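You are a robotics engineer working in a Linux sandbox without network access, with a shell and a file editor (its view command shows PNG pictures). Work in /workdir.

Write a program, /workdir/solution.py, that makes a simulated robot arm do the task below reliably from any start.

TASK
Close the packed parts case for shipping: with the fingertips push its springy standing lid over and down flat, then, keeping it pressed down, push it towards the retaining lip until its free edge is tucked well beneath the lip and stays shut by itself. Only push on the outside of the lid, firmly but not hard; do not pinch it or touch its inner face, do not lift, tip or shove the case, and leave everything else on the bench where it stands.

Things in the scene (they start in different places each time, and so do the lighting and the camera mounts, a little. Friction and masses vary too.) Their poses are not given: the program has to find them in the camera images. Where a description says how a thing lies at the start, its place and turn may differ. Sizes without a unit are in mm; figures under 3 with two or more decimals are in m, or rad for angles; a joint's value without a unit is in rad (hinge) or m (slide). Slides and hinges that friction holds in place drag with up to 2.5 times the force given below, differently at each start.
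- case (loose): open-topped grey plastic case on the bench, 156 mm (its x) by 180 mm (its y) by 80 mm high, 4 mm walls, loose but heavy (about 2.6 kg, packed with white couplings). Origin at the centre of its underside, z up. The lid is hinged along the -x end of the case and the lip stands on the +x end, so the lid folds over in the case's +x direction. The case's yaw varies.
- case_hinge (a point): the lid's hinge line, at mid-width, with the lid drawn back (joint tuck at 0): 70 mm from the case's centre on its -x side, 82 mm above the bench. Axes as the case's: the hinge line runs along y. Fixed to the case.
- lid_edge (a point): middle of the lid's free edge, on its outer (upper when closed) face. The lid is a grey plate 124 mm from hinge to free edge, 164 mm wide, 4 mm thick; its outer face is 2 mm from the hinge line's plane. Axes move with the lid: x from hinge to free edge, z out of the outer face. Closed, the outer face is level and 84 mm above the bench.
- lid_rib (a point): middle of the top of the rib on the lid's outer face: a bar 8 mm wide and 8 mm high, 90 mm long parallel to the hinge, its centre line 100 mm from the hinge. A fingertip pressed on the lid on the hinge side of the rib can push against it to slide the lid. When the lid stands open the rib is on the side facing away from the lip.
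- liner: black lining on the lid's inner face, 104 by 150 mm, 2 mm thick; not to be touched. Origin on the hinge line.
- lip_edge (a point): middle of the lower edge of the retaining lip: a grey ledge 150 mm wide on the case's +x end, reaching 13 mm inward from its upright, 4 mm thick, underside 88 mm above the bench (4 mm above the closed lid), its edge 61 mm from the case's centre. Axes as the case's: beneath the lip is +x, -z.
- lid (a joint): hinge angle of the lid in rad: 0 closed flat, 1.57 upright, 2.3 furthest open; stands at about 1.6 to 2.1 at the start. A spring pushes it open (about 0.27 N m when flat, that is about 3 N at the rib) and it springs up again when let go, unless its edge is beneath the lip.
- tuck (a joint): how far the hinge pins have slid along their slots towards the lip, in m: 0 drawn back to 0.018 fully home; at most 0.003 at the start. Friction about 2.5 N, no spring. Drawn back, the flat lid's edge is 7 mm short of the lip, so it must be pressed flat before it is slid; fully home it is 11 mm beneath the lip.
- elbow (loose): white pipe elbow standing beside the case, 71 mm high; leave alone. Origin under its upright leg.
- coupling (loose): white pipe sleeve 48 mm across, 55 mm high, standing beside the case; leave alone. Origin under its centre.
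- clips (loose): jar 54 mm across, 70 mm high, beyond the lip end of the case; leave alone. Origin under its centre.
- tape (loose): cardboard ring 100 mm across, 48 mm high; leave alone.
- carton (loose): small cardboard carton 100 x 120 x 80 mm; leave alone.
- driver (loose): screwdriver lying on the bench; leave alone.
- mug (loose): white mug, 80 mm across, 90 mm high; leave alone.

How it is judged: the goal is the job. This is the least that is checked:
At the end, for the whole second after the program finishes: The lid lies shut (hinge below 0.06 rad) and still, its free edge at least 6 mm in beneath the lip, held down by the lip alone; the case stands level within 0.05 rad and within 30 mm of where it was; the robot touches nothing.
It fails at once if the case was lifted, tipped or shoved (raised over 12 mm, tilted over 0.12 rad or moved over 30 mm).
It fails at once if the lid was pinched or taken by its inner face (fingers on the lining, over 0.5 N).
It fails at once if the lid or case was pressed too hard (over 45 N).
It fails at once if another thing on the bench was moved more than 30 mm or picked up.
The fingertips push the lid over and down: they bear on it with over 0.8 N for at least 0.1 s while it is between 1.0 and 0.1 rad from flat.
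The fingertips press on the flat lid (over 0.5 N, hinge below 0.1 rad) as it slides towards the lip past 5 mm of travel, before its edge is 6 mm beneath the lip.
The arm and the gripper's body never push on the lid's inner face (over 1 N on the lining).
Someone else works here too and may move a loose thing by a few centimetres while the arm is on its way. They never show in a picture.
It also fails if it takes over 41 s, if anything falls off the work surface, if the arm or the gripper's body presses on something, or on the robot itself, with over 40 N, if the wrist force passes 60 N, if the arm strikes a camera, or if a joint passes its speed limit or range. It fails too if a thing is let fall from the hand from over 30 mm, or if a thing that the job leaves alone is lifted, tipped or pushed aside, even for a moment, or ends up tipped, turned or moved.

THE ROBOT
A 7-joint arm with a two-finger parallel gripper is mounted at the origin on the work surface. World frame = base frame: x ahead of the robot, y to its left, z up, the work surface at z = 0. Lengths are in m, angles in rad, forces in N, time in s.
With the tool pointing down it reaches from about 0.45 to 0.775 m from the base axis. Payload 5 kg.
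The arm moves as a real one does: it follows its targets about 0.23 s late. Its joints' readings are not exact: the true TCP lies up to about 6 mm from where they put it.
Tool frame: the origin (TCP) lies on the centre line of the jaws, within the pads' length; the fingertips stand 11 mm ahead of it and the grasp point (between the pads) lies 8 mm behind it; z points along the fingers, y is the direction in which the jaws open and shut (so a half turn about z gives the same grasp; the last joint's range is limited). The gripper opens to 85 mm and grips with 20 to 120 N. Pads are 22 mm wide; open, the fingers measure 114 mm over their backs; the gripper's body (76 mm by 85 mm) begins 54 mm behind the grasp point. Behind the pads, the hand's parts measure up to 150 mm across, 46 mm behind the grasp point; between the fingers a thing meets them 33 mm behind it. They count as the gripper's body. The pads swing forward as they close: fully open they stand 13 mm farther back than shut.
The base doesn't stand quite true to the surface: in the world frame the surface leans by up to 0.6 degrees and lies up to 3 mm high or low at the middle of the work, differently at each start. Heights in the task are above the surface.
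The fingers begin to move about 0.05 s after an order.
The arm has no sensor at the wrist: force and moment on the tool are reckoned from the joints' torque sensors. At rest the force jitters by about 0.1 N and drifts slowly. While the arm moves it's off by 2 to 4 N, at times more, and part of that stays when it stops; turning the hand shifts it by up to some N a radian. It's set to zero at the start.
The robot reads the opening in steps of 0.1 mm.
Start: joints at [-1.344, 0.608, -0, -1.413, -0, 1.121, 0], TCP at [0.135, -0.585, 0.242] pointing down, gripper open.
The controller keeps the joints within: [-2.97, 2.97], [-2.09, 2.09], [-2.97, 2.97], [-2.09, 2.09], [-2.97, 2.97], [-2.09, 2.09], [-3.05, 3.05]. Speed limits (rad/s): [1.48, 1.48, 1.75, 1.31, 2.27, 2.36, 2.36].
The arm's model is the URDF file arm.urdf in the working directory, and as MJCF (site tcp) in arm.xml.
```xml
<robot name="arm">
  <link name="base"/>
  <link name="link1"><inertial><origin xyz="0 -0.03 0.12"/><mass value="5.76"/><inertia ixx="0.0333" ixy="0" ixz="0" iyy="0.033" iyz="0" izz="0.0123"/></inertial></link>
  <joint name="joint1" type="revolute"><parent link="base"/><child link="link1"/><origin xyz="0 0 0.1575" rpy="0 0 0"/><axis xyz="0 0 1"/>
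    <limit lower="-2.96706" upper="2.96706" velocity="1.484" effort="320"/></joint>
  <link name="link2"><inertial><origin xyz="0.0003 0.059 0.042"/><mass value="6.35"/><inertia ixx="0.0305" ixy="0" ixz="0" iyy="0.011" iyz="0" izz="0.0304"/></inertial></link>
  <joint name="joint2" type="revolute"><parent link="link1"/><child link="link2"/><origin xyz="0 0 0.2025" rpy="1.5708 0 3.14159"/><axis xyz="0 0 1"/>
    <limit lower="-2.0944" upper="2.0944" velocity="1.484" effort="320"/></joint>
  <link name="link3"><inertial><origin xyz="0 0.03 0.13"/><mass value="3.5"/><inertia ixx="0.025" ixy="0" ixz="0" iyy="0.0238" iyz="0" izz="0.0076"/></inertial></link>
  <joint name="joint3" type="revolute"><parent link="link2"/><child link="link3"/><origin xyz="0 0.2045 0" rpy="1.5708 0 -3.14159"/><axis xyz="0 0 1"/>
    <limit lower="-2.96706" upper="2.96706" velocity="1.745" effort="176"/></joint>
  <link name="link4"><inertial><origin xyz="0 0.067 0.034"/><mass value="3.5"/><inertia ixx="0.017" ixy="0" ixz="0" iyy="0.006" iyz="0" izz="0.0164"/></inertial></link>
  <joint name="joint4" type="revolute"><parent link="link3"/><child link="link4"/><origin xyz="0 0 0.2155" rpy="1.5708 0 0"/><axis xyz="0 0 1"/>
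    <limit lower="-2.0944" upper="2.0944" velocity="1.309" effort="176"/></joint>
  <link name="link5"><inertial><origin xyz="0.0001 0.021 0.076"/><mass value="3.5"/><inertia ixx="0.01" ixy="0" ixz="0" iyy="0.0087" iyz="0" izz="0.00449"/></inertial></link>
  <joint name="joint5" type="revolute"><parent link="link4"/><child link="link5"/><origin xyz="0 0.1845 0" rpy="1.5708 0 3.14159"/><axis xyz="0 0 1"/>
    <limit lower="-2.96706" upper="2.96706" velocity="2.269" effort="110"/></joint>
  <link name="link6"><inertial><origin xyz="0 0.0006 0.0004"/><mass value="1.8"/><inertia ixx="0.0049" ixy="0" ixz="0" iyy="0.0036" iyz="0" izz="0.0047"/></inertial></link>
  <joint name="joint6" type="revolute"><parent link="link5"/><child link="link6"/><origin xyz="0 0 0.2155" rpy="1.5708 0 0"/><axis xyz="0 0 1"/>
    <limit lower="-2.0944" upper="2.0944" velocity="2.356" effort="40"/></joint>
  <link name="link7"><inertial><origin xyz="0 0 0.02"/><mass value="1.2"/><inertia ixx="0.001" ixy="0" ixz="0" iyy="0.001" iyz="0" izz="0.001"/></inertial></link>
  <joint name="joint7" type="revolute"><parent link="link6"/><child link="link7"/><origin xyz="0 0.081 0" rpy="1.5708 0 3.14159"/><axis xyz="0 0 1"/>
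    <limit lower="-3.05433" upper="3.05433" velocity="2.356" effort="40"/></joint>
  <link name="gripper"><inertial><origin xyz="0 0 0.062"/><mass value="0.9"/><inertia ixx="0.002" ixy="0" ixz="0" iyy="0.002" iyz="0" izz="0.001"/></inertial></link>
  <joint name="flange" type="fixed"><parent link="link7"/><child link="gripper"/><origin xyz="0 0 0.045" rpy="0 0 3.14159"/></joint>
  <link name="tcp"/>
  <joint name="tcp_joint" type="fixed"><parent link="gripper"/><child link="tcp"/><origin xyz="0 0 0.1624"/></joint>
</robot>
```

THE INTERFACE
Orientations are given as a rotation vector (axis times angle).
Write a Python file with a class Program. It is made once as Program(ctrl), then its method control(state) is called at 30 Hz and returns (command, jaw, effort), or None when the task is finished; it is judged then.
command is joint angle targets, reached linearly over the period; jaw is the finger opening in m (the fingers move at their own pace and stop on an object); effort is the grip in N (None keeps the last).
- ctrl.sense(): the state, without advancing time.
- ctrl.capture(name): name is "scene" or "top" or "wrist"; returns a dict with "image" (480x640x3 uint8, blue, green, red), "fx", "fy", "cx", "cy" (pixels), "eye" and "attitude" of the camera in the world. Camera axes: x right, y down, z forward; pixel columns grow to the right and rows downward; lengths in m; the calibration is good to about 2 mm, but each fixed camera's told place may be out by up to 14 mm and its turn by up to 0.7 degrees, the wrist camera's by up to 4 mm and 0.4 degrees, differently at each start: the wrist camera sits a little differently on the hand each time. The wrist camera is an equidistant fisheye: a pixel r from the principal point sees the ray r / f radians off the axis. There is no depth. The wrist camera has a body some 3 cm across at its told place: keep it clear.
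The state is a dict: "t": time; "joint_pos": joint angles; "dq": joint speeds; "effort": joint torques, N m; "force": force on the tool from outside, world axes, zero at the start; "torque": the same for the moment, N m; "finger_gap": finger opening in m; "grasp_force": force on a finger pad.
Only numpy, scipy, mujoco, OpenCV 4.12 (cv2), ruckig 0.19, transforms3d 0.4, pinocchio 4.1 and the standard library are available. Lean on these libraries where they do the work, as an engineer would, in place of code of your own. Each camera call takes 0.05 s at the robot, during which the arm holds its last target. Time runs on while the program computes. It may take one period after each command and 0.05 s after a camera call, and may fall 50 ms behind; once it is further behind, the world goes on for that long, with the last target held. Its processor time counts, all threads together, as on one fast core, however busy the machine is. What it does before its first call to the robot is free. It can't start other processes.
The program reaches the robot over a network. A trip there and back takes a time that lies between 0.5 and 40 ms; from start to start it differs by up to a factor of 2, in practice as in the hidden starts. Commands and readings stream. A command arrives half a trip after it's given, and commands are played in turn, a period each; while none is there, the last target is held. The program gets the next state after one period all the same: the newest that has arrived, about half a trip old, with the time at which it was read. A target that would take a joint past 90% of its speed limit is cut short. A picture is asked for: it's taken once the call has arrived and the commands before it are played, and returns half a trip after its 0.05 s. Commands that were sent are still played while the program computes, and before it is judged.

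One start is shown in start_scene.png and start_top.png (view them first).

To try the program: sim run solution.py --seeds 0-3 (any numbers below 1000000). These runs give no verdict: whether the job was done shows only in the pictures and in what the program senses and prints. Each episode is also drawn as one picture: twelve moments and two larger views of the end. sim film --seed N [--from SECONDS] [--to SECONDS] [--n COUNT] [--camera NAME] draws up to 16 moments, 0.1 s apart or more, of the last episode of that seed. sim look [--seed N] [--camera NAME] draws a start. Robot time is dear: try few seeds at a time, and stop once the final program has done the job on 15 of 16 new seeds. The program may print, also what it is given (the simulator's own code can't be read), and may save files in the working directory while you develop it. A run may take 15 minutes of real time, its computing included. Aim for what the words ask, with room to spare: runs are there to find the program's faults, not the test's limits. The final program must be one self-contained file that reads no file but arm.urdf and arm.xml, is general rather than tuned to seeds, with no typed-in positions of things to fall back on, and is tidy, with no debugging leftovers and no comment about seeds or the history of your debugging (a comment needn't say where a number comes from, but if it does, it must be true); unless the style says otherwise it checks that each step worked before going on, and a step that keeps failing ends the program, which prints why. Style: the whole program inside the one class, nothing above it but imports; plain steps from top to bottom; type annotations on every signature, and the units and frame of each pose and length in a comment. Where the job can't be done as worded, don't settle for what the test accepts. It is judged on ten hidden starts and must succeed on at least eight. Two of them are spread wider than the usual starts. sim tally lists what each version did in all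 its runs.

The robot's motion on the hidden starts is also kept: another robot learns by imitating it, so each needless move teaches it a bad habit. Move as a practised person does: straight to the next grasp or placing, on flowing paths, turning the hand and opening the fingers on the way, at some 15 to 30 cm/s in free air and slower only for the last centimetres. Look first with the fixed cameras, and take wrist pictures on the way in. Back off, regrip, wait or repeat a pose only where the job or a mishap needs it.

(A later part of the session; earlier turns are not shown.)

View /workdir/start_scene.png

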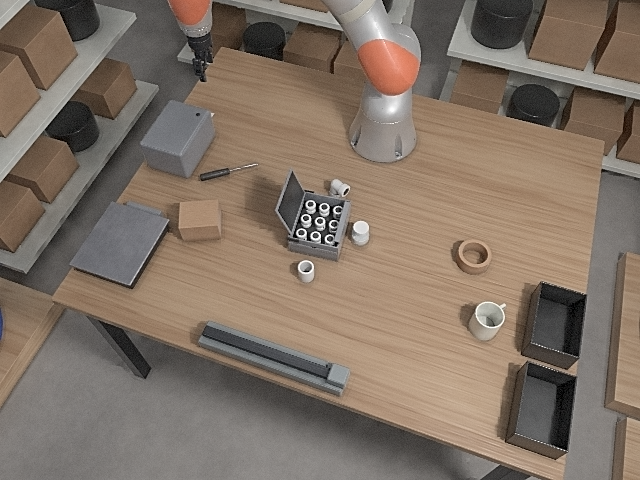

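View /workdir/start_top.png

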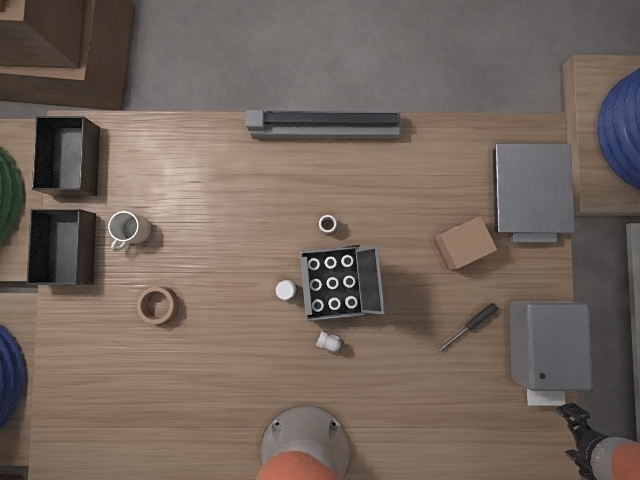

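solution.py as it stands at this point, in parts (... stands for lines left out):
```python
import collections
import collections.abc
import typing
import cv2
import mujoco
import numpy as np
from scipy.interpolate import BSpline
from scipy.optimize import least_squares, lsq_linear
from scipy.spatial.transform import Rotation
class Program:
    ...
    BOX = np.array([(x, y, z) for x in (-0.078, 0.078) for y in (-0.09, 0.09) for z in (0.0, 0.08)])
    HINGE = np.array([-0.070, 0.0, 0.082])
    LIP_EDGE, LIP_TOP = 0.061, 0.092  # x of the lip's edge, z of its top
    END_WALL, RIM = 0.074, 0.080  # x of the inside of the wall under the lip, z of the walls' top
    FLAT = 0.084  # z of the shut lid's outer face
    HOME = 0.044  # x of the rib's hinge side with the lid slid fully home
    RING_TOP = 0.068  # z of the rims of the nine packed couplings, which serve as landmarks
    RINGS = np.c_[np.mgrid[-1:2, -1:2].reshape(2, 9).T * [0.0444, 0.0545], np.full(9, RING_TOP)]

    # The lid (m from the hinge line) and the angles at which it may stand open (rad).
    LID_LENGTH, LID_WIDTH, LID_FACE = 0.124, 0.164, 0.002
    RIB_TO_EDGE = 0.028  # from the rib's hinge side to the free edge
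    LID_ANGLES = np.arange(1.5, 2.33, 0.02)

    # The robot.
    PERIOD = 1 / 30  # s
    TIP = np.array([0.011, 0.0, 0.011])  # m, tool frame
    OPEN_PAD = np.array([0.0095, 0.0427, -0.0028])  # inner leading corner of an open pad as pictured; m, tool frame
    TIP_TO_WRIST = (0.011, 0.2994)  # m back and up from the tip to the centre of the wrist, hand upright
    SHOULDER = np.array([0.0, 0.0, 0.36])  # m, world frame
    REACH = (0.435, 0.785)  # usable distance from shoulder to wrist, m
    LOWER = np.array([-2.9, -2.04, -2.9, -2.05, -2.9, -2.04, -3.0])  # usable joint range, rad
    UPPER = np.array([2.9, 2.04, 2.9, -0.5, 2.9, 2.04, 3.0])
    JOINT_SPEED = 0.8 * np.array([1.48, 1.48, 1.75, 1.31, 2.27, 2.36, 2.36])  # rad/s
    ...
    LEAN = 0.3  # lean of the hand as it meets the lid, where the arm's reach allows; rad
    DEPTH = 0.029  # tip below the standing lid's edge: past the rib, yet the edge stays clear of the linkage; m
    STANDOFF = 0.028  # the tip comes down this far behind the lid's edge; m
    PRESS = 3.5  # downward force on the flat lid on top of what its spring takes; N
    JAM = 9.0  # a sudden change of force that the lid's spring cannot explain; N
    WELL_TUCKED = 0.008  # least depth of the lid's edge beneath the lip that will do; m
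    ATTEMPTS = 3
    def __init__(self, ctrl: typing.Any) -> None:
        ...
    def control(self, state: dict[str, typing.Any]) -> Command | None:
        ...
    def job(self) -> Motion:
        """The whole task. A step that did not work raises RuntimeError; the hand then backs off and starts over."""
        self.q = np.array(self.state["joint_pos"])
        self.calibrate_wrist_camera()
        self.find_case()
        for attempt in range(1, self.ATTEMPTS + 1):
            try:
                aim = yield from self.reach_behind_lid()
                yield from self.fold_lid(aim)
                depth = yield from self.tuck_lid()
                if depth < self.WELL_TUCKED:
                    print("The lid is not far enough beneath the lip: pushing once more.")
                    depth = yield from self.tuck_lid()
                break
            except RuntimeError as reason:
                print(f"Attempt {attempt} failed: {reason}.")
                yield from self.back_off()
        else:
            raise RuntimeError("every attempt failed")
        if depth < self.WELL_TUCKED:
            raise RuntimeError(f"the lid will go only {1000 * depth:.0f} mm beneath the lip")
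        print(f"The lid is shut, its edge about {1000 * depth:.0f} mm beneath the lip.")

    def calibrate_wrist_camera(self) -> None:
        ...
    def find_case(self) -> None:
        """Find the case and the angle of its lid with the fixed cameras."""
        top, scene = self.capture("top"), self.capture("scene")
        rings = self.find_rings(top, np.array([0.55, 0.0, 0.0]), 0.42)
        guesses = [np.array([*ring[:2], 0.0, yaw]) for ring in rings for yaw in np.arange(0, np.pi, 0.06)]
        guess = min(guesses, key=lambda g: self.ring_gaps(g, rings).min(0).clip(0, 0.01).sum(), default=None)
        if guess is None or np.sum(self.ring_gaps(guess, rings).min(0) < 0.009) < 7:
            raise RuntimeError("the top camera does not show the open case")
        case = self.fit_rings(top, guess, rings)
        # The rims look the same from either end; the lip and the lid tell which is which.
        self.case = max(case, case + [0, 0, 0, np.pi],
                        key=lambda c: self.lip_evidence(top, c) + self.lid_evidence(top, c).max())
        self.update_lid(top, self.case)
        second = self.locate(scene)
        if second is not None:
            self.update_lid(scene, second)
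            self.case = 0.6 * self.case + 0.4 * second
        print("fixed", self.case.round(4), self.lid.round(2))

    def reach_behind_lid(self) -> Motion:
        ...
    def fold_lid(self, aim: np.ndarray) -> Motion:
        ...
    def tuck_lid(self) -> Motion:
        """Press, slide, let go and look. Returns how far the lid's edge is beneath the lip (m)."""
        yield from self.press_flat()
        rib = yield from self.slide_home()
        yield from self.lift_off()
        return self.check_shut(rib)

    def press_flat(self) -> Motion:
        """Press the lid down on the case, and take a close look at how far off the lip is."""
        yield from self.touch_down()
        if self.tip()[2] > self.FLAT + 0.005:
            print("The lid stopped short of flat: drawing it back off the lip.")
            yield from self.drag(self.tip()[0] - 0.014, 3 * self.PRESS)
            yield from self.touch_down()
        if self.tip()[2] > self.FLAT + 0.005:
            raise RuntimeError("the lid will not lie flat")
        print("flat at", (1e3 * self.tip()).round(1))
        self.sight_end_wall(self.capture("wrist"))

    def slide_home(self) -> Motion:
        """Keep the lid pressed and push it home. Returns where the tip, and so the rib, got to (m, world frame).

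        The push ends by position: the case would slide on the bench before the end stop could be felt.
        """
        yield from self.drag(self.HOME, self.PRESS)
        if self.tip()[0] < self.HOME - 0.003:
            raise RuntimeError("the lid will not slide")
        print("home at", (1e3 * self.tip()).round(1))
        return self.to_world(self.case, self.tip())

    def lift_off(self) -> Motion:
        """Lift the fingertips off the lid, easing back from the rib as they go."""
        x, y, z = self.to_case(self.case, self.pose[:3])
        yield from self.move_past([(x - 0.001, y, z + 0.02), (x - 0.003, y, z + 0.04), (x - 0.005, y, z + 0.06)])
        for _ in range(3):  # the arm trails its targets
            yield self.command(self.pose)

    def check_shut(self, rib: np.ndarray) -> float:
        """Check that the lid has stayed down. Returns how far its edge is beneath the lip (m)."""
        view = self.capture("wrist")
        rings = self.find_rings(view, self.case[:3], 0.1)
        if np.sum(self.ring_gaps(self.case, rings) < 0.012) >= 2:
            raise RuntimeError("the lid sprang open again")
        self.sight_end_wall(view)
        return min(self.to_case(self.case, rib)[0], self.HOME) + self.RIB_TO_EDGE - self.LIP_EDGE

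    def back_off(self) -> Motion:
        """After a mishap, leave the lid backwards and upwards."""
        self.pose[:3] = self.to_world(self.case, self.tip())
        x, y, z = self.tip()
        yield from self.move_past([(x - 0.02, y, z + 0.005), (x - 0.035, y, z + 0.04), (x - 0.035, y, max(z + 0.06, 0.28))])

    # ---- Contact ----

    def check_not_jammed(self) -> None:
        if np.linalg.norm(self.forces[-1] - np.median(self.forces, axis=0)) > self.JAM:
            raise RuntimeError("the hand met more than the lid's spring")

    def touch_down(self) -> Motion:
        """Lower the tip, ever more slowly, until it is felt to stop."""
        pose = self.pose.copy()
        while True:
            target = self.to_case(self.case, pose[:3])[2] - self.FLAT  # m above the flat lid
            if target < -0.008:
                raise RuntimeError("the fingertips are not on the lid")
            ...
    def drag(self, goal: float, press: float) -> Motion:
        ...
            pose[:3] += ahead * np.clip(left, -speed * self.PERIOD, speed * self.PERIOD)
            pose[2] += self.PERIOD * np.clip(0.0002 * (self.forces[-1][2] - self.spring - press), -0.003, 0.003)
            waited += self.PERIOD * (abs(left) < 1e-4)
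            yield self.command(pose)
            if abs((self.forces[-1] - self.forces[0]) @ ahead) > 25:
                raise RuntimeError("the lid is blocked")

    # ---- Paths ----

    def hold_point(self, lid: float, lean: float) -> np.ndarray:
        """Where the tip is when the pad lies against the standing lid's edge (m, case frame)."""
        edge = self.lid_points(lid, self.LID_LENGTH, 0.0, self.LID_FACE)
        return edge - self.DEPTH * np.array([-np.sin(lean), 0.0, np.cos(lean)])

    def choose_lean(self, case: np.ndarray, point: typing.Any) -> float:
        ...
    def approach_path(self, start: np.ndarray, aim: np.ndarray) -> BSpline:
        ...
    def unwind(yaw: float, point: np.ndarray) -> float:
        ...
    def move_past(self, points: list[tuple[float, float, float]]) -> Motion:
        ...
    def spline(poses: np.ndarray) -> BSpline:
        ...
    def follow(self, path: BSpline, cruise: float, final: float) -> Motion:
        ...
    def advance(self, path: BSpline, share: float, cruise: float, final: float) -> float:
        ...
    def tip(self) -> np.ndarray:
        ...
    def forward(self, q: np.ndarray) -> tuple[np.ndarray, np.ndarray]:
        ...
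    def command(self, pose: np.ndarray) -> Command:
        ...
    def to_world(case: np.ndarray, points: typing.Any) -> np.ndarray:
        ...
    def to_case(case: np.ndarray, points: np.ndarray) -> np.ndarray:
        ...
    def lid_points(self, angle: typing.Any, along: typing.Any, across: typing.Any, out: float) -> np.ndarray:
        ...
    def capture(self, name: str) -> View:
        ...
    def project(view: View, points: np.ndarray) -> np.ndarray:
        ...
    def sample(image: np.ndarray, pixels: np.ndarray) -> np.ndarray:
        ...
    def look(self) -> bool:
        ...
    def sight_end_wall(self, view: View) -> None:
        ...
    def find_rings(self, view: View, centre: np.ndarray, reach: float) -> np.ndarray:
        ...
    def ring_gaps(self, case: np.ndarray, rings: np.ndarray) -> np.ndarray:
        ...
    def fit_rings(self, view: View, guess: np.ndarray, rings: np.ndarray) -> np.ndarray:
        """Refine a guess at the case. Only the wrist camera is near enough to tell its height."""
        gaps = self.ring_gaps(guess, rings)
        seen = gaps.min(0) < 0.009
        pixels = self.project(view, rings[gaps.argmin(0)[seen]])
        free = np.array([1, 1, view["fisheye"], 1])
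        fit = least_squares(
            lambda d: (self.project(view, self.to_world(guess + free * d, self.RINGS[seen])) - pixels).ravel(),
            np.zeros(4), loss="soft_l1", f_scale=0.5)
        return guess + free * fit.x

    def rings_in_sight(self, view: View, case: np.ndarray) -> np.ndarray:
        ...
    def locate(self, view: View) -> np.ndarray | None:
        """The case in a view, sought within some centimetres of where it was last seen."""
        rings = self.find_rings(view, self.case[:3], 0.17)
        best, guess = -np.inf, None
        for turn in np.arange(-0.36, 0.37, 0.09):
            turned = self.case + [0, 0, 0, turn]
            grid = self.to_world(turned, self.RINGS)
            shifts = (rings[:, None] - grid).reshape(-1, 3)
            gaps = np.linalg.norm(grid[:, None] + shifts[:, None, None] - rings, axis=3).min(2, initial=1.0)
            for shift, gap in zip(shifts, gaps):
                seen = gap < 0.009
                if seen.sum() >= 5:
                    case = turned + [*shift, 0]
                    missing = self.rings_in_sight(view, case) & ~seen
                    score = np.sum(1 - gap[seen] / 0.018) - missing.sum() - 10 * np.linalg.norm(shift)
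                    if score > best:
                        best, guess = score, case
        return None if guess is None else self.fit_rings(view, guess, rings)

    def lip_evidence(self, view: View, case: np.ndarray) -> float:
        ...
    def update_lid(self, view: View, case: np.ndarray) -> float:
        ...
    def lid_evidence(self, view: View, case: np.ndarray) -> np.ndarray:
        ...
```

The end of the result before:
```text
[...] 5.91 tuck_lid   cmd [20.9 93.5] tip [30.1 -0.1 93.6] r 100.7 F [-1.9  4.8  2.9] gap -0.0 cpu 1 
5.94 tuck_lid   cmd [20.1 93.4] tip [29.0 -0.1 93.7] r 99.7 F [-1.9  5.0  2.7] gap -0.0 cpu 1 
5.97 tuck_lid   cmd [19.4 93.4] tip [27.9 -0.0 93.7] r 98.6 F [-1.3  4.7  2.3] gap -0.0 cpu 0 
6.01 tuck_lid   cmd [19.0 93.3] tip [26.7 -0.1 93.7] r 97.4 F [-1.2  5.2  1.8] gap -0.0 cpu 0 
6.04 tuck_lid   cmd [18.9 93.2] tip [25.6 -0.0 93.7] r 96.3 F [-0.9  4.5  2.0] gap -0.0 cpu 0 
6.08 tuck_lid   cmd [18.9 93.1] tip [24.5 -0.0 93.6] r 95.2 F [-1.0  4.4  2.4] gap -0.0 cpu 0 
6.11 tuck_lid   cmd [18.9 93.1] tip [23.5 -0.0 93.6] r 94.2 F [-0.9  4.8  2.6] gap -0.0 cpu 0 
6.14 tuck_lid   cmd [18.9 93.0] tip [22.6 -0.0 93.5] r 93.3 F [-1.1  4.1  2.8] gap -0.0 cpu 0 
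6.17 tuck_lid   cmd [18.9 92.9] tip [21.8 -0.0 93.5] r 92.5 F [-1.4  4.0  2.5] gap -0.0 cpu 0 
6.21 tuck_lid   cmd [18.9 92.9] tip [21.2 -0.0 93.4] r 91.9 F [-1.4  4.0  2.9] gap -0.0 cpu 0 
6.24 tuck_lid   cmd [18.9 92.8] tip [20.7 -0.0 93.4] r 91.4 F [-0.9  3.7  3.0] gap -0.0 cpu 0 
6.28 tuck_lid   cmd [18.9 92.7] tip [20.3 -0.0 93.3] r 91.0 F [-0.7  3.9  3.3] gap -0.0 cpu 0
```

```bash
cd /workdir; cp solution.py dev/v3.py; cat > dev/edit3.py <<'E'
import re
s=open("solution.py").read()
def between(a,b,new):
    global s
    i=s.index(a); j=s.index(b,i); s=s[:i]+new+s[j:]
def rep(a,b):
    global s
    assert s.count(a)==1,a; s=s.replace(a,b)
between("        guesses = [np.array([*ring[:2]","        self.update_lid(top, self.case)",'''        # Try each rim as the middle one, at its best yaw.
        guesses = [min((np.r_[ring[:2], 0.0, yaw] for yaw in np.arange(0, np.pi, 0.06)),
                       key=lambda guess: self.ring_gaps(guess, rings).min(0).clip(0, 0.01).sum()) for ring in rings]
        counts = [np.sum(self.ring_gaps(guess, rings).min(0) < self.RING_MATCH) for guess in guesses]
        if max(counts, default=0) < 5:
            raise RuntimeError("the top camera does not show the open case")
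        cases = [self.fit_rings(top, guess, rings) for guess, count in zip(guesses, counts) if count >= max(counts) - 1]
        # The rims look the same from either end, and the lid may hide a row: the lip and the lid settle it.
        self.case = max((case + [0, 0, 0, turn] for case in cases for turn in (0, np.pi)),
                        key=lambda case: self.lip_evidence(top, case) + self.lid_evidence(top, case).max())
''')
rep("\n    # The lid (m from","    RING_MATCH = 0.009  # a rim found this near to where one is expected is taken to be that one\n\n    # The lid (m from")
s=s.replace("gaps.min(0) < 0.009","gaps.min(0) < self.RING_MATCH").replace("gap < 0.009","gap < self.RING_MATCH").replace("gap[seen] / 0.018","gap[seen] / (2 * self.RING_MATCH)").replace("rings) < 0.012)","rings) < self.RING_MATCH)")
between("    def press_flat","    def lift_off",'''    def press_flat(self) -> Motion:
        """Lower the tip, ever more slowly, until the lid is felt to lie on the case. Then sight the lip end."""
        pose = self.pose.copy()
        while True:
            target = self.to_case(self.case, pose[:3])[2] - self.FLAT  # m above the flat lid
            if target < -0.008:
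                raise RuntimeError("the fingertips are not on the lid")
            pose[2] -= self.PERIOD * np.interp(target, [0.0, 0.007], [0.007, 0.025])
            yield self.command(pose)
            height = self.tip()[2] - self.FLAT  # m, measured
            self.spring = np.median(np.array(self.forces)[-8:-2, 2])
            if self.forces[-1][2] - self.spring > (3 if height < 0.002 else 6):
                break
        if height > 0.005:
            raise RuntimeError("the lid stopped short of flat")
        # The target has run ahead of the arm: take it back to just below where the tip is.
        pose[2] = self.case[2] + self.FLAT + height - 0.0002
        yield self.command(pose)
        self.sight_end_wall(self.capture("wrist"))

    def slide_home(self) -> Motion:
        """Keep the lid pressed and push it home. Returns where the tip got to (m, world frame).

        The push ends by position: the case would slide on the bench before the end stop could be felt.
        """
        pose, speed, waited = self.pose.copy(), 0.0, 0.0  # speed in m/s, waited in s
        ahead = np.array([np.cos(self.case[3]), np.sin(self.case[3]), 0.0])
        while self.tip()[0] < self.HOME - 0.001:
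            left = max(self.HOME - self.to_case(self.case, pose[:3])[0], 0.0)  # m
            speed = min(speed + 0.2 * self.PERIOD, 0.04, np.sqrt(0.3 * left), left / self.PERIOD)
            pose[:3] += self.PERIOD * speed * ahead
            excess = self.forces[-1][2] - self.spring - self.PRESS  # N
            pose[2] += self.PERIOD * np.clip(0.0002 * excess, -0.003, 0.003)
            yield self.command(pose)
            waited += self.PERIOD * (left < 1e-4)
            if waited > 1.0 or (self.forces[0] - self.forces[-1]) @ ahead > 25:
                raise RuntimeError("the lid will not slide")
        return self.to_world(self.case, self.tip())

''')
between("    # ---- Contact ----","    # ---- Paths ----",'''    def check_not_jammed(self) -> None:
        """Check that the hand is meeting nothing stiffer than the lid's spring."""
        if np.linalg.norm(self.forces[-1] - np.median(self.forces, axis=0)) > self.JAM:
            raise RuntimeError("the hand has jammed against something")

''')
s=re.sub(r' *print\("(mount|fixed|wrist|wall|flat at|home at).*\n','',s)
rep("        yield from self.move_past([(x - 0.001, y, z + 0.02), (x - 0.003, y, z + 0.04), (x - 0.005, y, z + 0.06)])",
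    "        yield from self.move_past([(x - 0.001, y, z + 0.02), (x - 0.003, y, z + 0.04), (x - 0.005, y, z + 0.06)])")
rep("        yield from self.move_past([(x - 0.02, y, z + 0.005), (x - 0.035, y, z + 0.04), (x - 0.035, y, max(z + 0.06, 0.28))])",
    "        top = max(z + 0.06, 0.28)\n        yield from self.move_past([(x - 0.02, y, z + 0.005), (x - 0.035, y, z + 0.04), (x - 0.035, y, top)])")
rep('''        """Check that the lid has stayed down. Returns how far its edge is beneath the lip (m)."""''',
    '''        """Check that the lid has stayed down. Returns how far, at least, its edge is beneath the lip (m).

        The rib lies no farther back than the point (m, world frame) that the tip was pushed to.
        """''')
rep("its edge about {","its edge at least {")
open("solution.py","w").write(s)
E
python3 dev/edit3.py; awk 'length>120{print FILENAME": "FNR}' solution.py; cat solution.py
```

```bash
cd /workdir; cat > dev/t_hide.py <<'E'
import sys,pickle,glob,cv2,time,numpy as np; sys.path[:0]=["."]
from solution import Program
class C:
    def __init__(s,d): s.d=d
    def capture(s,n): return s.d[n]
D=[pickle.load(open(f,"rb")) for f in sorted(glob.glob("data/g_*.pkl"))]
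for f in sorted(glob.glob("logs/*.pkl")):
    D.append({n:v for n,k,v in pickle.load(open(f,"rb"))["views"] if n!="wrist"})
o=[]
for d in D:
    P=Program(C(d)); P.find_case(); a=P.case.copy(); v=P.capture("top")
    rings=P.find_rings(v,np.array([.55,0,0]),.42)
    t=P.to_case(a,rings); im=d["top"]["image"].copy()
    for r in rings[t[:,0]<-.02]: cv2.circle(im,tuple(P.project(v,r).round().astype(int)),7,(60,60,60),-1)
    d["top"]=dict(d["top"],image=im); Q=Program(C(d)); t=time.process_time(); Q.find_case()
    o.append("%.1f/%.2f/%.2f"%(1e3*np.abs(Q.case-a)[:2].max(),abs((Q.case[3]-a[3]+3.14)%6.283-3.14),time.process_time()-t))
print(o)
E
python3 dev/t_hide.py
```

```text
solution.py: 302
solution.py: 457
import collections
import collections.abc
import typing

import cv2
import mujoco
import numpy as np
from scipy.interpolate import BSpline
from scipy.optimize import least_squares, lsq_linear
from scipy.spatial.transform import Rotation


class Program:
    """Folds the lid of the parts case flat with the shut fingertips and slides it beneath the lip.

    Units are m, rad, s and N throughout.
    World frame: the robot's base. Case frame: origin under the case's centre, x from the hinge to the lip, z up.
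    A "case" is the case frame's pose in the world: [x, y, z, yaw].
    The "tip" is the leading corner of the shut fingertips. A "pose" of the hand is [x, y, z, yaw, lean]: the tip in
    the world, the heading of the hand's camera side, and how far the hand leans back from upright.
    A "view" is a camera's picture together with its calibration and its pose in the world.
    """

    Command = tuple[np.ndarray, float, float]  # joint targets (rad), finger opening (m), grip (N)
    Motion = collections.abc.Generator[Command, None, typing.Any]
    View = dict[str, typing.Any]

    # The case (m, case frame).
    BOX = np.array([(x, y, z) for x in (-0.078, 0.078) for y in (-0.09, 0.09) for z in (0.0, 0.08)])
    HINGE = np.array([-0.070, 0.0, 0.082])
    LIP_EDGE, LIP_TOP = 0.061, 0.092  # x of the lip's edge, z of its top
    END_WALL, RIM = 0.074, 0.080  # x of the inside of the wall under the lip, z of the walls' top
    FLAT = 0.084  # z of the shut lid's outer face
    HOME = 0.044  # x of the rib's hinge side with the lid slid fully home
    RING_TOP = 0.068  # z of the rims of the nine packed couplings, which serve as landmarks
    RINGS = np.c_[np.mgrid[-1:2, -1:2].reshape(2, 9).T * [0.0444, 0.0545], np.full(9, RING_TOP)]
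    RING_MATCH = 0.009  # a rim found this near to where one is expected is taken to be that one

    # The lid (m from the hinge line) and the angles at which it may stand open (rad).
    LID_LENGTH, LID_WIDTH, LID_FACE = 0.124, 0.164, 0.002
    RIB_TO_EDGE = 0.028  # from the rib's hinge side to the free edge
    LID_ANGLES = np.arange(1.5, 2.33, 0.02)

    # The robot.
    PERIOD = 1 / 30  # s
    TIP = np.array([0.011, 0.0, 0.011])  # m, tool frame
    OPEN_PAD = np.array([0.0095, 0.0427, -0.0028])  # inner leading corner of an open pad as pictured; m, tool frame
    TIP_TO_WRIST = (0.011, 0.2994)  # m back and up from the tip to the centre of the wrist, hand upright
    SHOULDER = np.array([0.0, 0.0, 0.36])  # m, world frame
    REACH = (0.435, 0.785)  # usable distance from shoulder to wrist, m
    LOWER = np.array([-2.9, -2.04, -2.9, -2.05, -2.9, -2.04, -3.0])  # usable joint range, rad
    UPPER = np.array([2.9, 2.04, 2.9, -0.5, 2.9, 2.04, 3.0])
    JOINT_SPEED = 0.8 * np.array([1.48, 1.48, 1.75, 1.31, 2.27, 2.36, 2.36])  # rad/s

    # The push.
    LEAN = 0.3  # lean of the hand as it meets the lid, where the arm's reach allows; rad
    DEPTH = 0.029  # tip below the standing lid's edge: past the rib, yet the edge stays clear of the linkage; m
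    STANDOFF = 0.028  # the tip comes down this far behind the lid's edge; m
    PRESS = 3.5  # downward force on the flat lid on top of what its spring takes; N
    JAM = 9.0  # a sudden change of force that the lid's spring cannot explain; N
    WELL_TUCKED = 0.008  # least depth of the lid's edge beneath the lip that will do; m
    ATTEMPTS = 3

    def __init__(self, ctrl: typing.Any) -> None:
        self.ctrl = ctrl
        self.model = mujoco.MjModel.from_xml_path("arm.xml")
        self.data = mujoco.MjData(self.model)
        self.state: dict[str, typing.Any] = {}
        self.forces: collections.deque[np.ndarray] = collections.deque(maxlen=15)  # latest readings; N, world axes
        self.q = np.zeros(7)  # joint targets last sent, rad
        self.pose = np.zeros(5)  # the pose they stand for
        self.speed = 0.0  # of the tip's target along its path, m/s
        self.mount = np.zeros(3)  # correction to the wrist camera's told place; m, camera frame
        self.case = np.zeros(4)
        self.lid = 0.0  # the angle at which the lid stands open, rad
        self.evidence = np.zeros(len(self.LID_ANGLES))  # for each of LID_ANGLES, summed over all views
        self.spring = 0.0  # upward force reading with the lid held just short of flat, N
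        self.steps = self.job()

    def control(self, state: dict[str, typing.Any]) -> Command | None:
        self.state = state
        self.forces.append(np.array(state["force"]))
        try:
            return next(self.steps, None)
        except RuntimeError as reason:
            print(f"Stopped: {reason}.")
            return None

    # ---- The job ----

    def job(self) -> Motion:
        """The whole task. A step that did not work raises RuntimeError; the hand then backs off and starts over."""
        self.q = np.array(self.state["joint_pos"])
        self.calibrate_wrist_camera()
        self.find_case()
        for attempt in range(1, self.ATTEMPTS + 1):
            try:
                aim = yield from self.reach_behind_lid()
                yield from self.fold_lid(aim)
                depth = yield from self.tuck_lid()
                if depth < self.WELL_TUCKED:
                    print("The lid is not far enough beneath the lip: pushing once more.")
                    depth = yield from self.tuck_lid()
                break
            except RuntimeError as reason:
                print(f"Attempt {attempt} failed: {reason}.")
                yield from self.back_off()
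        else:
            raise RuntimeError("every attempt failed")
        if depth < self.WELL_TUCKED:
            raise RuntimeError(f"the lid will go only {1000 * depth:.0f} mm beneath the lip")
        print(f"The lid is shut, its edge at least {1000 * depth:.0f} mm beneath the lip.")

    def calibrate_wrist_camera(self) -> None:
        """Correct the wrist camera's place so that it sees the open pads where they really are."""
        view = self.capture("wrist")
        tip, axes = self.forward(self.q)
        shade = np.log(cv2.GaussianBlur(view["image"][..., 2].astype(np.float32), (0, 0), 0.7) + 20)
        # A pad's outline from its corner (m, tool frame), and the shifts at which to look for it (pixels).
        outline = np.r_[np.outer(np.linspace(0.001, 0.006, 8), [0, 1, 0]),
                        np.outer(np.linspace(0.003, 0.018, 8), [-1, 0, 0])]
        shifts = np.mgrid[-18:18:0.25, -18:18:0.25].reshape(2, -1).T
        corners, seen = [], []
        for side in (-1, 1):
            corners.append(tip + axes @ (self.OPEN_PAD * [1, side, 1] - self.TIP))
            pixels = self.project(view, corners[-1] + outline * [1, side, 1] @ axes.T) + shifts[:, None]
            outward = np.repeat([[0.0, -1.0], [-side, 0.0]], 8, axis=0)
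            contrast = self.sample(shade, pixels + outward) - self.sample(shade, pixels - outward)
            score = contrast[:, :8].mean(1).clip(0) * contrast[:, 8:].mean(1).clip(0)
            seen.append(self.project(view, corners[-1]) + shifts[score.argmax()])
        fit = least_squares(lambda d: (self.project(view, np.array(corners) - view["axes"] @ d) - seen).ravel(),
                            np.zeros(3))
        if np.abs(fit.x).max() < 0.008 and np.abs(fit.fun).max() < 2:
            self.mount = fit.x

    def find_case(self) -> None:
        """Find the case and the angle of its lid with the fixed cameras."""
        top, scene = self.capture("top"), self.capture("scene")
        rings = self.find_rings(top, np.array([0.55, 0.0, 0.0]), 0.42)
        # Try each rim as the middle one, at its best yaw.
        guesses = [min((np.r_[ring[:2], 0.0, yaw] for yaw in np.arange(0, np.pi, 0.06)),
                       key=lambda guess: self.ring_gaps(guess, rings).min(0).clip(0, 0.01).sum()) for ring in rings]
        counts = [np.sum(self.ring_gaps(guess, rings).min(0) < self.RING_MATCH) for guess in guesses]
        if max(counts, default=0) < 5:
            raise RuntimeError("the top camera does not show the open case")
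        cases = [self.fit_rings(top, guess, rings) for guess, count in zip(guesses, counts) if count >= max(counts) - 1]
        # The rims look the same from either end, and the lid may hide a row: the lip and the lid settle it.
        self.case = max((case + [0, 0, 0, turn] for case in cases for turn in (0, np.pi)),
                        key=lambda case: self.lip_evidence(top, case) + self.lid_evidence(top, case).max())
        self.update_lid(top, self.case)
        second = self.locate(scene)
        if second is not None:
            self.update_lid(scene, second)
            self.case = 0.6 * self.case + 0.4 * second

    def reach_behind_lid(self) -> Motion:
        """Swing over and dip behind the lid, steered by wrist pictures on the way. Returns the aim it ended with."""
        tip, axes = self.forward(self.q)
        start = np.r_[tip, self.unwind(np.arctan2(axes[1, 0], axes[0, 0]), tip), np.arcsin(axes[2, 0])]
        self.case[3] = self.unwind(self.case[3], self.to_world(self.case, self.HINGE))
        # The aim, [case, lid angle], glides to each new sighting so that the path never jumps.
        aim, rate = np.r_[self.case, self.lid], np.zeros(5)
        looks, seen = [0.37, 0.57, 0.76], False  # shares of the path at which to take a picture
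        share = 0.0
        while share < 1:
            error = np.r_[self.case, self.lid] - aim
            rate += self.PERIOD * (49 * error - 14 * rate)
            aim += self.PERIOD * rate
            # If the case has been moved, the hand does not go down past the lid's edge until it has caught up.
            astray = np.linalg.norm(error * [1, 1, 1, 0.15, 0.12])  # m at the lid's edge
            cruise = np.interp(astray, [0.008, 0.02], [0.3, 0.005]) if share > 0.55 else 0.3
            path = self.approach_path(start, aim)
            share = self.advance(path, share, cruise, 0.1)
            yield self.command(path(share))
            if looks and share > looks[0]:
                looks.pop(0)
                seen |= self.look()
            if share > 0.57:
                if not seen:
                    raise RuntimeError("the wrist camera does not show the open case")
                self.check_not_jammed()
        return aim

    def fold_lid(self, aim: np.ndarray) -> Motion:
        """Carry the lid round its hinge until it is nearly flat."""
        lid, lean = aim[4], self.pose[4]
        upright = min(lid - 0.1, np.pi / 2 + lean)
        rising = [self.hold_point(angle, lean) for angle in np.linspace(lid, upright, 2 + int((lid - upright) / 0.12))]
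        # From there the tip spirals in towards the hinge, so that its friction keeps the lid drawn back.
        x, _, z = rising[-1] - self.HINGE
        share = np.linspace(0, 1, 15)[1:]
        radius = np.interp(share ** 2, [0, 1], [np.hypot(x, z), 0.087])
        falling = self.lid_points(np.interp(share, [0, 1], [np.arctan2(z, x), 0.14]), radius, 0.0, 0.0)
        points = np.r_[rising, falling]
        cases = np.linspace(aim[:4], self.case, len(points))
        points = [self.to_world(case, point) for case, point in zip(cases, points)]
        leans = lean * np.r_[np.ones(len(rising)), 1 - share]
        for command in self.follow(self.spline(np.c_[points, cases[:, 3], leans]), 0.15, 0.025):
            yield command
            self.check_not_jammed()

    def tuck_lid(self) -> Motion:
        """Press, slide, let go and look. Returns how far the lid's edge is beneath the lip (m)."""
        yield from self.press_flat()
        rib = yield from self.slide_home()
        yield from self.lift_off()
        return self.check_shut(rib)

    def press_flat(self) -> Motion:
        """Lower the tip, ever more slowly, until the lid is felt to lie on the case. Then sight the lip end."""
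        pose = self.pose.copy()
        while True:
            target = self.to_case(self.case, pose[:3])[2] - self.FLAT  # m above the flat lid
            if target < -0.008:
                raise RuntimeError("the fingertips are not on the lid")
            pose[2] -= self.PERIOD * np.interp(target, [0.0, 0.007], [0.007, 0.025])
            yield self.command(pose)
            height = self.tip()[2] - self.FLAT  # m, measured
            self.spring = np.median(np.array(self.forces)[-8:-2, 2])
            if self.forces[-1][2] - self.spring > (3 if height < 0.002 else 6):
                break
        if height > 0.005:
            raise RuntimeError("the lid stopped short of flat")
        # The target has run ahead of the arm: take it back to just below where the tip is.
        pose[2] = self.case[2] + self.FLAT + height - 0.0002
        yield self.command(pose)
        self.sight_end_wall(self.capture("wrist"))

    def slide_home(self) -> Motion:
        """Keep the lid pressed and push it home. Returns where the tip got to (m, world frame).

        The push ends by position: the case would slide on the bench before the end stop could be felt.
        """
        pose, speed, waited = self.pose.copy(), 0.0, 0.0  # speed in m/s, waited in s
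        ahead = np.array([np.cos(self.case[3]), np.sin(self.case[3]), 0.0])
        while self.tip()[0] < self.HOME - 0.001:
            left = max(self.HOME - self.to_case(self.case, pose[:3])[0], 0.0)  # m
            speed = min(speed + 0.2 * self.PERIOD, 0.04, np.sqrt(0.3 * left), left / self.PERIOD)
            pose[:3] += self.PERIOD * speed * ahead
            excess = self.forces[-1][2] - self.spring - self.PRESS  # N
            pose[2] += self.PERIOD * np.clip(0.0002 * excess, -0.003, 0.003)
            yield self.command(pose)
            waited += self.PERIOD * (left < 1e-4)
            if waited > 1.0 or (self.forces[0] - self.forces[-1]) @ ahead > 25:
                raise RuntimeError("the lid will not slide")
        return self.to_world(self.case, self.tip())

    def lift_off(self) -> Motion:
        """Lift the fingertips off the lid, easing back from the rib as they go."""
        x, y, z = self.to_case(self.case, self.pose[:3])
        yield from self.move_past([(x - 0.001, y, z + 0.02), (x - 0.003, y, z + 0.04), (x - 0.005, y, z + 0.06)])
        for _ in range(3):  # the arm trails its targets
            yield self.command(self.pose)

    def check_shut(self, rib: np.ndarray) -> float:
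        """Check that the lid has stayed down. Returns how far, at least, its edge is beneath the lip (m).

        The rib lies no farther back than the point (m, world frame) that the tip was pushed to.
        """
        view = self.capture("wrist")
        rings = self.find_rings(view, self.case[:3], 0.1)
        if np.sum(self.ring_gaps(self.case, rings) < self.RING_MATCH) >= 2:
            raise RuntimeError("the lid sprang open again")
        self.sight_end_wall(view)
        return min(self.to_case(self.case, rib)[0], self.HOME) + self.RIB_TO_EDGE - self.LIP_EDGE

    def back_off(self) -> Motion:
        """After a mishap, leave the lid backwards and upwards."""
< truncated lines 271-298 >
        edge = self.lid_points(aim[4], self.LID_LENGTH, 0.0, self.LID_FACE)
        over = np.array([edge[0] - self.STANDOFF, 0.0, 0.31])
        lean_over, lean = self.choose_lean(aim, over), self.choose_lean(aim, edge - [self.STANDOFF, 0, self.DEPTH])
        hold = self.hold_point(aim[4], lean)
        behind, low = min(edge[0], hold[0]) - self.STANDOFF, hold[2] - 0.004
        near = self.to_world(aim, [over, (behind, 0, edge[2] + 0.02), (behind, 0, low), (hold[0] - 0.014, 0, low), hold])
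        bearings = np.linspace(np.arctan2(start[1], start[0]), np.arctan2(near[0, 1], near[0, 0]), 4)[1:3]
        radii = np.linspace(np.hypot(*start[:2]), np.hypot(*near[0, :2]), 4)[1:3]
        far = np.c_[radii * np.cos(bearings), radii * np.sin(bearings), [0.28, 0.31]]
        turned = np.array([0, 0.3, 0.85, 1, 1, 1, 1, 1])
        yaws = start[3] + turned * (aim[3] - start[3])
        leans = np.r_[start[4] + turned[:4] * (lean_over - start[4]), np.full(4, lean)]
        return self.spline(np.c_[np.r_[[start[:3]], far, near], yaws, leans])

    @staticmethod
    def unwind(yaw: float, point: np.ndarray) -> float:
        """The same yaw (rad), counted so that the last joint can give it with the hand over a point (m, world)."""
        bearing = np.arctan2(point[1], point[0])
        return float(bearing + (yaw - bearing + np.pi) % (2 * np.pi) - np.pi)

    def move_past(self, points: list[tuple[float, float, float]]) -> Motion:
        """From rest, move the tip past three or more points (m, case frame) and stop at the last."""
        poses = [np.r_[point, self.pose[3:]] for point in self.to_world(self.case, points)]
        self.speed = 0.0
        yield from self.follow(self.spline(np.array([self.pose, *poses])), 0.2, 0.0)

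    @staticmethod
    def spline(poses: np.ndarray) -> BSpline:
        """A smooth path, over shares 0 to 1, from the first pose past the others to the last."""
        return BSpline(np.r_[np.zeros(3), np.linspace(0, 1, len(poses) - 2), np.ones(3)], poses, 3)

    def follow(self, path: BSpline, cruise: float, final: float) -> Motion:
        """Run along a path at the cruising speed and arrive with the final one (m/s)."""
        share = 0.0
        while share < 1:
            share = self.advance(path, share, cruise, final)
            yield self.command(path(share))

    def advance(self, path: BSpline, share: float, cruise: float, final: float) -> float:
        """The share of the path reached one period on, braking in time for bends and for the end."""
        acceleration = 0.5  # m/s^2
        shares = np.linspace(share, 1, 200)
        first, second = path(shares, 1), path(shares, 2)
        pace = np.linalg.norm(first[:, :3], axis=1)
        bend = np.linalg.norm(np.cross(first[:, :3], second[:, :3]), axis=1) / pace ** 3  # 1/m
        pace = np.maximum(pace, 0.17 * np.abs(first[:, 3]))  # a radian of turning the hand counts as 0.17 m
        length = np.r_[0, np.cumsum((pace[1:] + pace[:-1]) / 2 * np.diff(shares))]
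        limit = np.minimum(cruise, np.sqrt(0.7 * acceleration / (bend + 1e-6)))
        limit[-1] = final
        self.speed = min(self.speed + acceleration * self.PERIOD, np.sqrt(limit ** 2 + 2 * acceleration * length).min())
        return float(np.interp(self.speed * self.PERIOD, length, shares))

    # ---- The arm ----

    def tip(self) -> np.ndarray:
        """The measured tip (m, case frame)."""
        return self.to_case(self.case, self.forward(self.state["joint_pos"])[0])

    def forward(self, q: np.ndarray) -> tuple[np.ndarray, np.ndarray]:
        """The tip (m) and the tool's axes in the world at the given joint angles."""
        self.data.qpos[:] = q
        mujoco.mj_kinematics(self.model, self.data)
        axes = self.data.site("tcp").xmat.reshape(3, 3).copy()
        return self.data.site("tcp").xpos + axes @ self.TIP, axes

    def command(self, pose: np.ndarray) -> Command:
        """Joint targets for a pose, fingers shut. At a joint's limit the elbow gives way, then the lean."""
        self.pose = np.array(pose)
        wanted = Rotation.from_euler("ZYX", [pose[3], -pose[4], np.pi]).as_matrix()
        lower = np.maximum(self.LOWER, self.q - self.JOINT_SPEED * self.PERIOD)
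        upper = np.minimum(self.UPPER, self.q + self.JOINT_SPEED * self.PERIOD)
        weight = np.diag([1.0, 0.3, 1.0]) @ wanted.T
        elbow = np.eye(7)[2]
        q = self.q.copy()
        for _ in range(2):
            tip, axes = self.forward(q)
            mujoco.mj_comPos(self.model, self.data)
            linear, angular = np.zeros((2, 3, 7))
            mujoco.mj_jac(self.model, self.data, linear, angular, tip, self.model.body("gripper").id)
            turn = Rotation.from_matrix(wanted @ axes.T).as_rotvec()
            rows = np.vstack([100 * linear, weight @ angular, 0.03 * elbow, 0.03 * np.eye(7)])
            errors = np.r_[100 * (pose[:3] - tip), weight @ turn, -0.03 * q[2], 0.03 * (self.q - q)]
            q += lsq_linear(rows, errors, (lower - q, upper - q), method="bvls").x
        self.q = q
        return q, 0.0, 40.0

    # ---- Geometry ----

    @staticmethod
    def to_world(case: np.ndarray, points: typing.Any) -> np.ndarray:
        c, s = np.cos(case[3]), np.sin(case[3])
        return np.asarray(points) @ np.array([[c, s, 0], [-s, c, 0], [0, 0, 1]]) + case[:3]

    @staticmethod
    def to_case(case: np.ndarray, points: np.ndarray) -> np.ndarray:
        c, s = np.cos(case[3]), np.sin(case[3])
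        return (points - case[:3]) @ np.array([[c, -s, 0], [s, c, 0], [0, 0, 1]])

    def lid_points(self, angle: typing.Any, along: typing.Any, across: typing.Any, out: float) -> np.ndarray:
        """Points given along, across and out of the lid (m) in the case frame, at a hinge angle (rad)."""
        c, s = np.cos(angle), np.sin(angle)
        return self.HINGE + np.stack(np.broadcast_arrays(along * c - out * s, across, along * s + out * c), -1)

    # ---- Seeing ----

    def capture(self, name: str) -> View:
        view = dict(self.ctrl.capture(name), fisheye=name == "wrist")
        view["axes"] = Rotation.from_rotvec(view["attitude"]).as_matrix()
        if name == "wrist":
            view["eye"] = view["eye"] + view["axes"] @ self.mount
        return view

    @staticmethod
    def project(view: View, points: np.ndarray) -> np.ndarray:
        """The pixels (column, row) at which world points (m) appear."""
        x, y, z = np.moveaxis((points - view["eye"]) @ view["axes"], -1, 0)
        r = np.maximum(np.hypot(x, y), 1e-9)
        scale = np.arctan2(r, z) / r if view["fisheye"] else 1 / z
        return np.stack([view["cx"] + view["fx"] * x * scale, view["cy"] + view["fy"] * y * scale], -1)

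    @staticmethod
    def sample(image: np.ndarray, pixels: np.ndarray) -> np.ndarray:
        """The image's values at a table of pixels."""
        return cv2.remap(image, pixels.astype(np.float32), None, cv2.INTER_LINEAR)

    def look(self) -> bool:
        """Update the case and its lid from a wrist picture; False if it does not show them both."""
        view = self.capture("wrist")
        case = self.locate(view)
        if case is None:
            return False
        self.case = case
        return self.update_lid(view, case) > 0.4

    def sight_end_wall(self, view: View) -> None:
        """Correct the case along its x from a close view: the dark slots beside the flat lid end at the wall."""
        step = 0.00025  # m
        shifts = np.arange(-0.008, 0.016, step)
        shade = np.zeros(len(shifts))
        for side in (-1, 1):
            y, x = np.meshgrid(side * np.arange(0.079, 0.087, 0.0005), self.END_WALL + shifts)
            slot = self.to_world(self.case, np.dstack([x, y, np.full_like(x, self.RIM)]))
            shade += np.sort(self.sample(view["image"], self.project(view, slot))[..., 1], axis=1)[:, :3].mean(1) / 2
        rise = np.convolve(np.log(shade + 20), np.r_[np.ones(6), 0, -np.ones(6)] / 6, "valid")
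        if rise.max() < 0.3:
            raise RuntimeError("the lip end of the case is not where it was")
        self.case[:3] = self.to_world(self.case, [shifts[rise.argmax() + 6], 0.0, 0.0])

    def find_rings(self, view: View, centre: np.ndarray, reach: float) -> np.ndarray:
        """Centres of coupling rims (m, world frame) within reach (m) of a point on the bench."""
        step, half = 0.0015, 13  # m per cell of the bird's-eye picture; half the template, cells
        ticks = np.arange(-reach, reach, step)
        plane = np.stack(np.broadcast_arrays(ticks[None], ticks[:, None], self.RING_TOP), -1) + centre
        flat = self.sample(view["image"], self.project(view, plane))[..., 0].astype(np.float32)
        radius = step * np.hypot(*np.mgrid[-half:half + 1, -half:half + 1])
        ring = cv2.GaussianBlur(((radius > 0.0095) & (radius < 0.016)).astype(np.float32), (0, 0), 1)
        match = cv2.matchTemplate(flat, ring, cv2.TM_CCOEFF_NORMED)
        peaks = (match == cv2.dilate(match, np.ones((15, 15)))) & (match > 0.65)
        found = []
        for j, i in np.argwhere(peaks[1:-1, 1:-1]) + 1:
            shift = [(a - c) / (2 * (a - 2 * b + c) - 1e-9) for a, b, c in (match[j, i - 1:i + 2], match[j - 1:j + 2, i])]
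            found.append(plane[j + half, i + half] + step * np.array([*shift, 0.0]))
        return np.reshape(found, (-1, 3))

    def ring_gaps(self, case: np.ndarray, rings: np.ndarray) -> np.ndarray:
        """Distances (m) from each rim found (rows) to each rim of a case (columns)."""
        return np.linalg.norm(self.to_world(case, self.RINGS) - rings[:, None], axis=2)

    def fit_rings(self, view: View, guess: np.ndarray, rings: np.ndarray) -> np.ndarray:
        """Refine a guess at the case. Only the wrist camera is near enough to tell its height."""
        gaps = self.ring_gaps(guess, rings)
        seen = gaps.min(0) < self.RING_MATCH
        pixels = self.project(view, rings[gaps.argmin(0)[seen]])
        free = np.array([1, 1, view["fisheye"], 1])
        fit = least_squares(
            lambda d: (self.project(view, self.to_world(guess + free * d, self.RINGS[seen])) - pixels).ravel(),
            np.zeros(4), loss="soft_l1", f_scale=0.5)
        return guess + free * fit.x

    def rings_in_sight(self, view: View, case: np.ndarray) -> np.ndarray:
        """Which rims of a case would be in the picture and not behind the lid."""
        pixels = self.project(view, self.to_world(case, self.RINGS))
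        eye, edge = self.to_case(case, view["eye"]), self.lid_points(self.lid, self.LID_LENGTH, 0.0, 0.0)
        hidden_to = eye[0] + (edge[0] - eye[0]) * (eye[2] - self.RING_TOP) / (eye[2] - edge[2])  # m, case x
        return np.all((pixels > 20) & (pixels < [620, 460]), 1) & (self.RINGS[:, 0] > hidden_to + 0.008)

    def locate(self, view: View) -> np.ndarray | None:
        """The case in a view, sought within some centimetres of where it was last seen."""
        rings = self.find_rings(view, self.case[:3], 0.17)
        best, guess = -np.inf, None
        for turn in np.arange(-0.36, 0.37, 0.09):
            turned = self.case + [0, 0, 0, turn]
            grid = self.to_world(turned, self.RINGS)
            shifts = (rings[:, None] - grid).reshape(-1, 3)
            gaps = np.linalg.norm(grid[:, None] + shifts[:, None, None] - rings, axis=3).min(2, initial=1.0)
            for shift, gap in zip(shifts, gaps):
                seen = gap < self.RING_MATCH
                if seen.sum() >= 5:
                    case = turned + [*shift, 0]
                    missing = self.rings_in_sight(view, case) & ~seen
                    score = np.sum(1 - gap[seen] / (2 * self.RING_MATCH)) - missing.sum() - 10 * np.linalg.norm(shift)
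                    if score > best:
                        best, guess = score, case
        return None if guess is None else self.fit_rings(view, guess, rings)

    def lip_evidence(self, view: View, case: np.ndarray) -> float:
        """How much an unbroken light band, with the dark inside of the case next to it, lies where the lip would be."""
        levels = []
        for near, far, percentile in ((0.003, 0.013, 15), (-0.009, -0.004, 30)):  # m from the lip's edge
            x, y = np.meshgrid(self.LIP_EDGE + np.linspace(near, far, 4), np.linspace(-0.068, 0.068, 24))
            band = self.to_world(case, np.dstack([x, y, np.full_like(x, self.LIP_TOP)]))
            levels.append(np.percentile(self.sample(view["image"], self.project(view, band))[..., 0], percentile))
        return float(levels[0] - levels[1]) / 100

    def update_lid(self, view: View, case: np.ndarray) -> float:
        """Take the lid angle that best fits all views so far. Returns the best fit in this view."""
        evidence = self.lid_evidence(view, case)
        self.evidence += evidence
        self.lid = self.LID_ANGLES[self.evidence.argmax()]
        return float(evidence.max())

    def lid_evidence(self, view: View, case: np.ndarray) -> np.ndarray:
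        """How well the lid's outline fits a view at each of LID_ANGLES; 1 at best."""
        n = 16  # points on each side of the lid; twice as many on its free edge
        side, width = np.linspace(0.04, self.LID_LENGTH, n), np.linspace(-0.5, 0.5, 2 * n) * self.LID_WIDTH
        along = np.r_[side, np.full(2 * n, self.LID_LENGTH), side]
        across = np.r_[np.full(n, width[0]), width, np.full(n, width[-1])]
        on_edge = np.r_[np.zeros(n), np.ones(2 * n), np.zeros(n)]
        rim, onward, face = (
            self.project(view, self.to_world(case, self.lid_points(self.LID_ANGLES[:, None], *place)))
            for place in ((along, across, 0.0), (along + 0.001 * (1 - on_edge), across + 0.001 * on_edge, 0.0),
                          (along, across, self.LID_FACE)))
        normal = (onward - rim)[..., ::-1] * [1, -1] / np.linalg.norm(onward - rim, axis=-1, keepdims=True)
        normal *= np.sign(np.sum(normal * (rim - rim.mean(1, keepdims=True)), -1, keepdims=True))
        outline = rim + normal * np.abs(np.sum(normal * (face - rim), -1, keepdims=True))
        # Against the bench the outline steps from grey to brown; against the case only the shade changes.
        image = cv2.GaussianBlur(view["image"], (0, 0), 0.8)
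        margin = 4.0 if view["fisheye"] else 1.7  # pixels
        inside, outside = (self.sample(image, outline + d * normal) + 8.0 for d in (-margin, margin))
        brown = [(colour[..., 2] - colour[..., 0]) / colour.sum(-1) for colour in (inside, outside)]
        browner = np.clip((brown[1] - brown[0]) / 0.08, -1, 1)
        shade = np.clip(np.abs(np.log(outside.sum(-1) / inside.sum(-1))) / 0.3, 0, 1)
        box = np.zeros(image.shape[:2], np.uint8)
        corners = self.project(view, self.to_world(case, self.BOX)).round().astype(np.int32)
        cv2.fillConvexPoly(box, cv2.convexHull(corners), 1)
        on_case = self.sample(cv2.dilate(box, np.ones((3, 3))), rim)
        return np.where(on_case, 0.4 * shade, np.minimum(browner + 0.7 * shade, 1)).mean(1)
```

```text
['0.2/0.00/0.08', '0.0/0.00/0.09', '0.1/0.00/0.10', '0.1/0.00/0.12', '0.0/0.00/0.11', '0.0/0.00/0.10', '0.1/0.00/0.08', '0.1/0.00/0.08', '0.1/0.00/0.07', '0.1/0.00/0.07', '0.0/0.00/0.09', '0.0/0.00/0.08', '0.1/0.00/0.09', '0.0/0.00/0.07', '0.1/0.00/0.08', '0.0/0.00/0.11', '0.2/0.00/0.07', '0.1/0.00/0.07', '0.0/0.00/0.07', '0.1/0.00/0.07', '0.1/0.00/0.07', '0.0/0.00/0.10', '0.1/0.00/0.09', '0.0/0.00/0.08', '0.1/0.00/0.08', '0.1/0.00/0.07', '0.1/0.00/0.08', '0.1/0.00/0.07', '0.0/0.00/0.08']
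```

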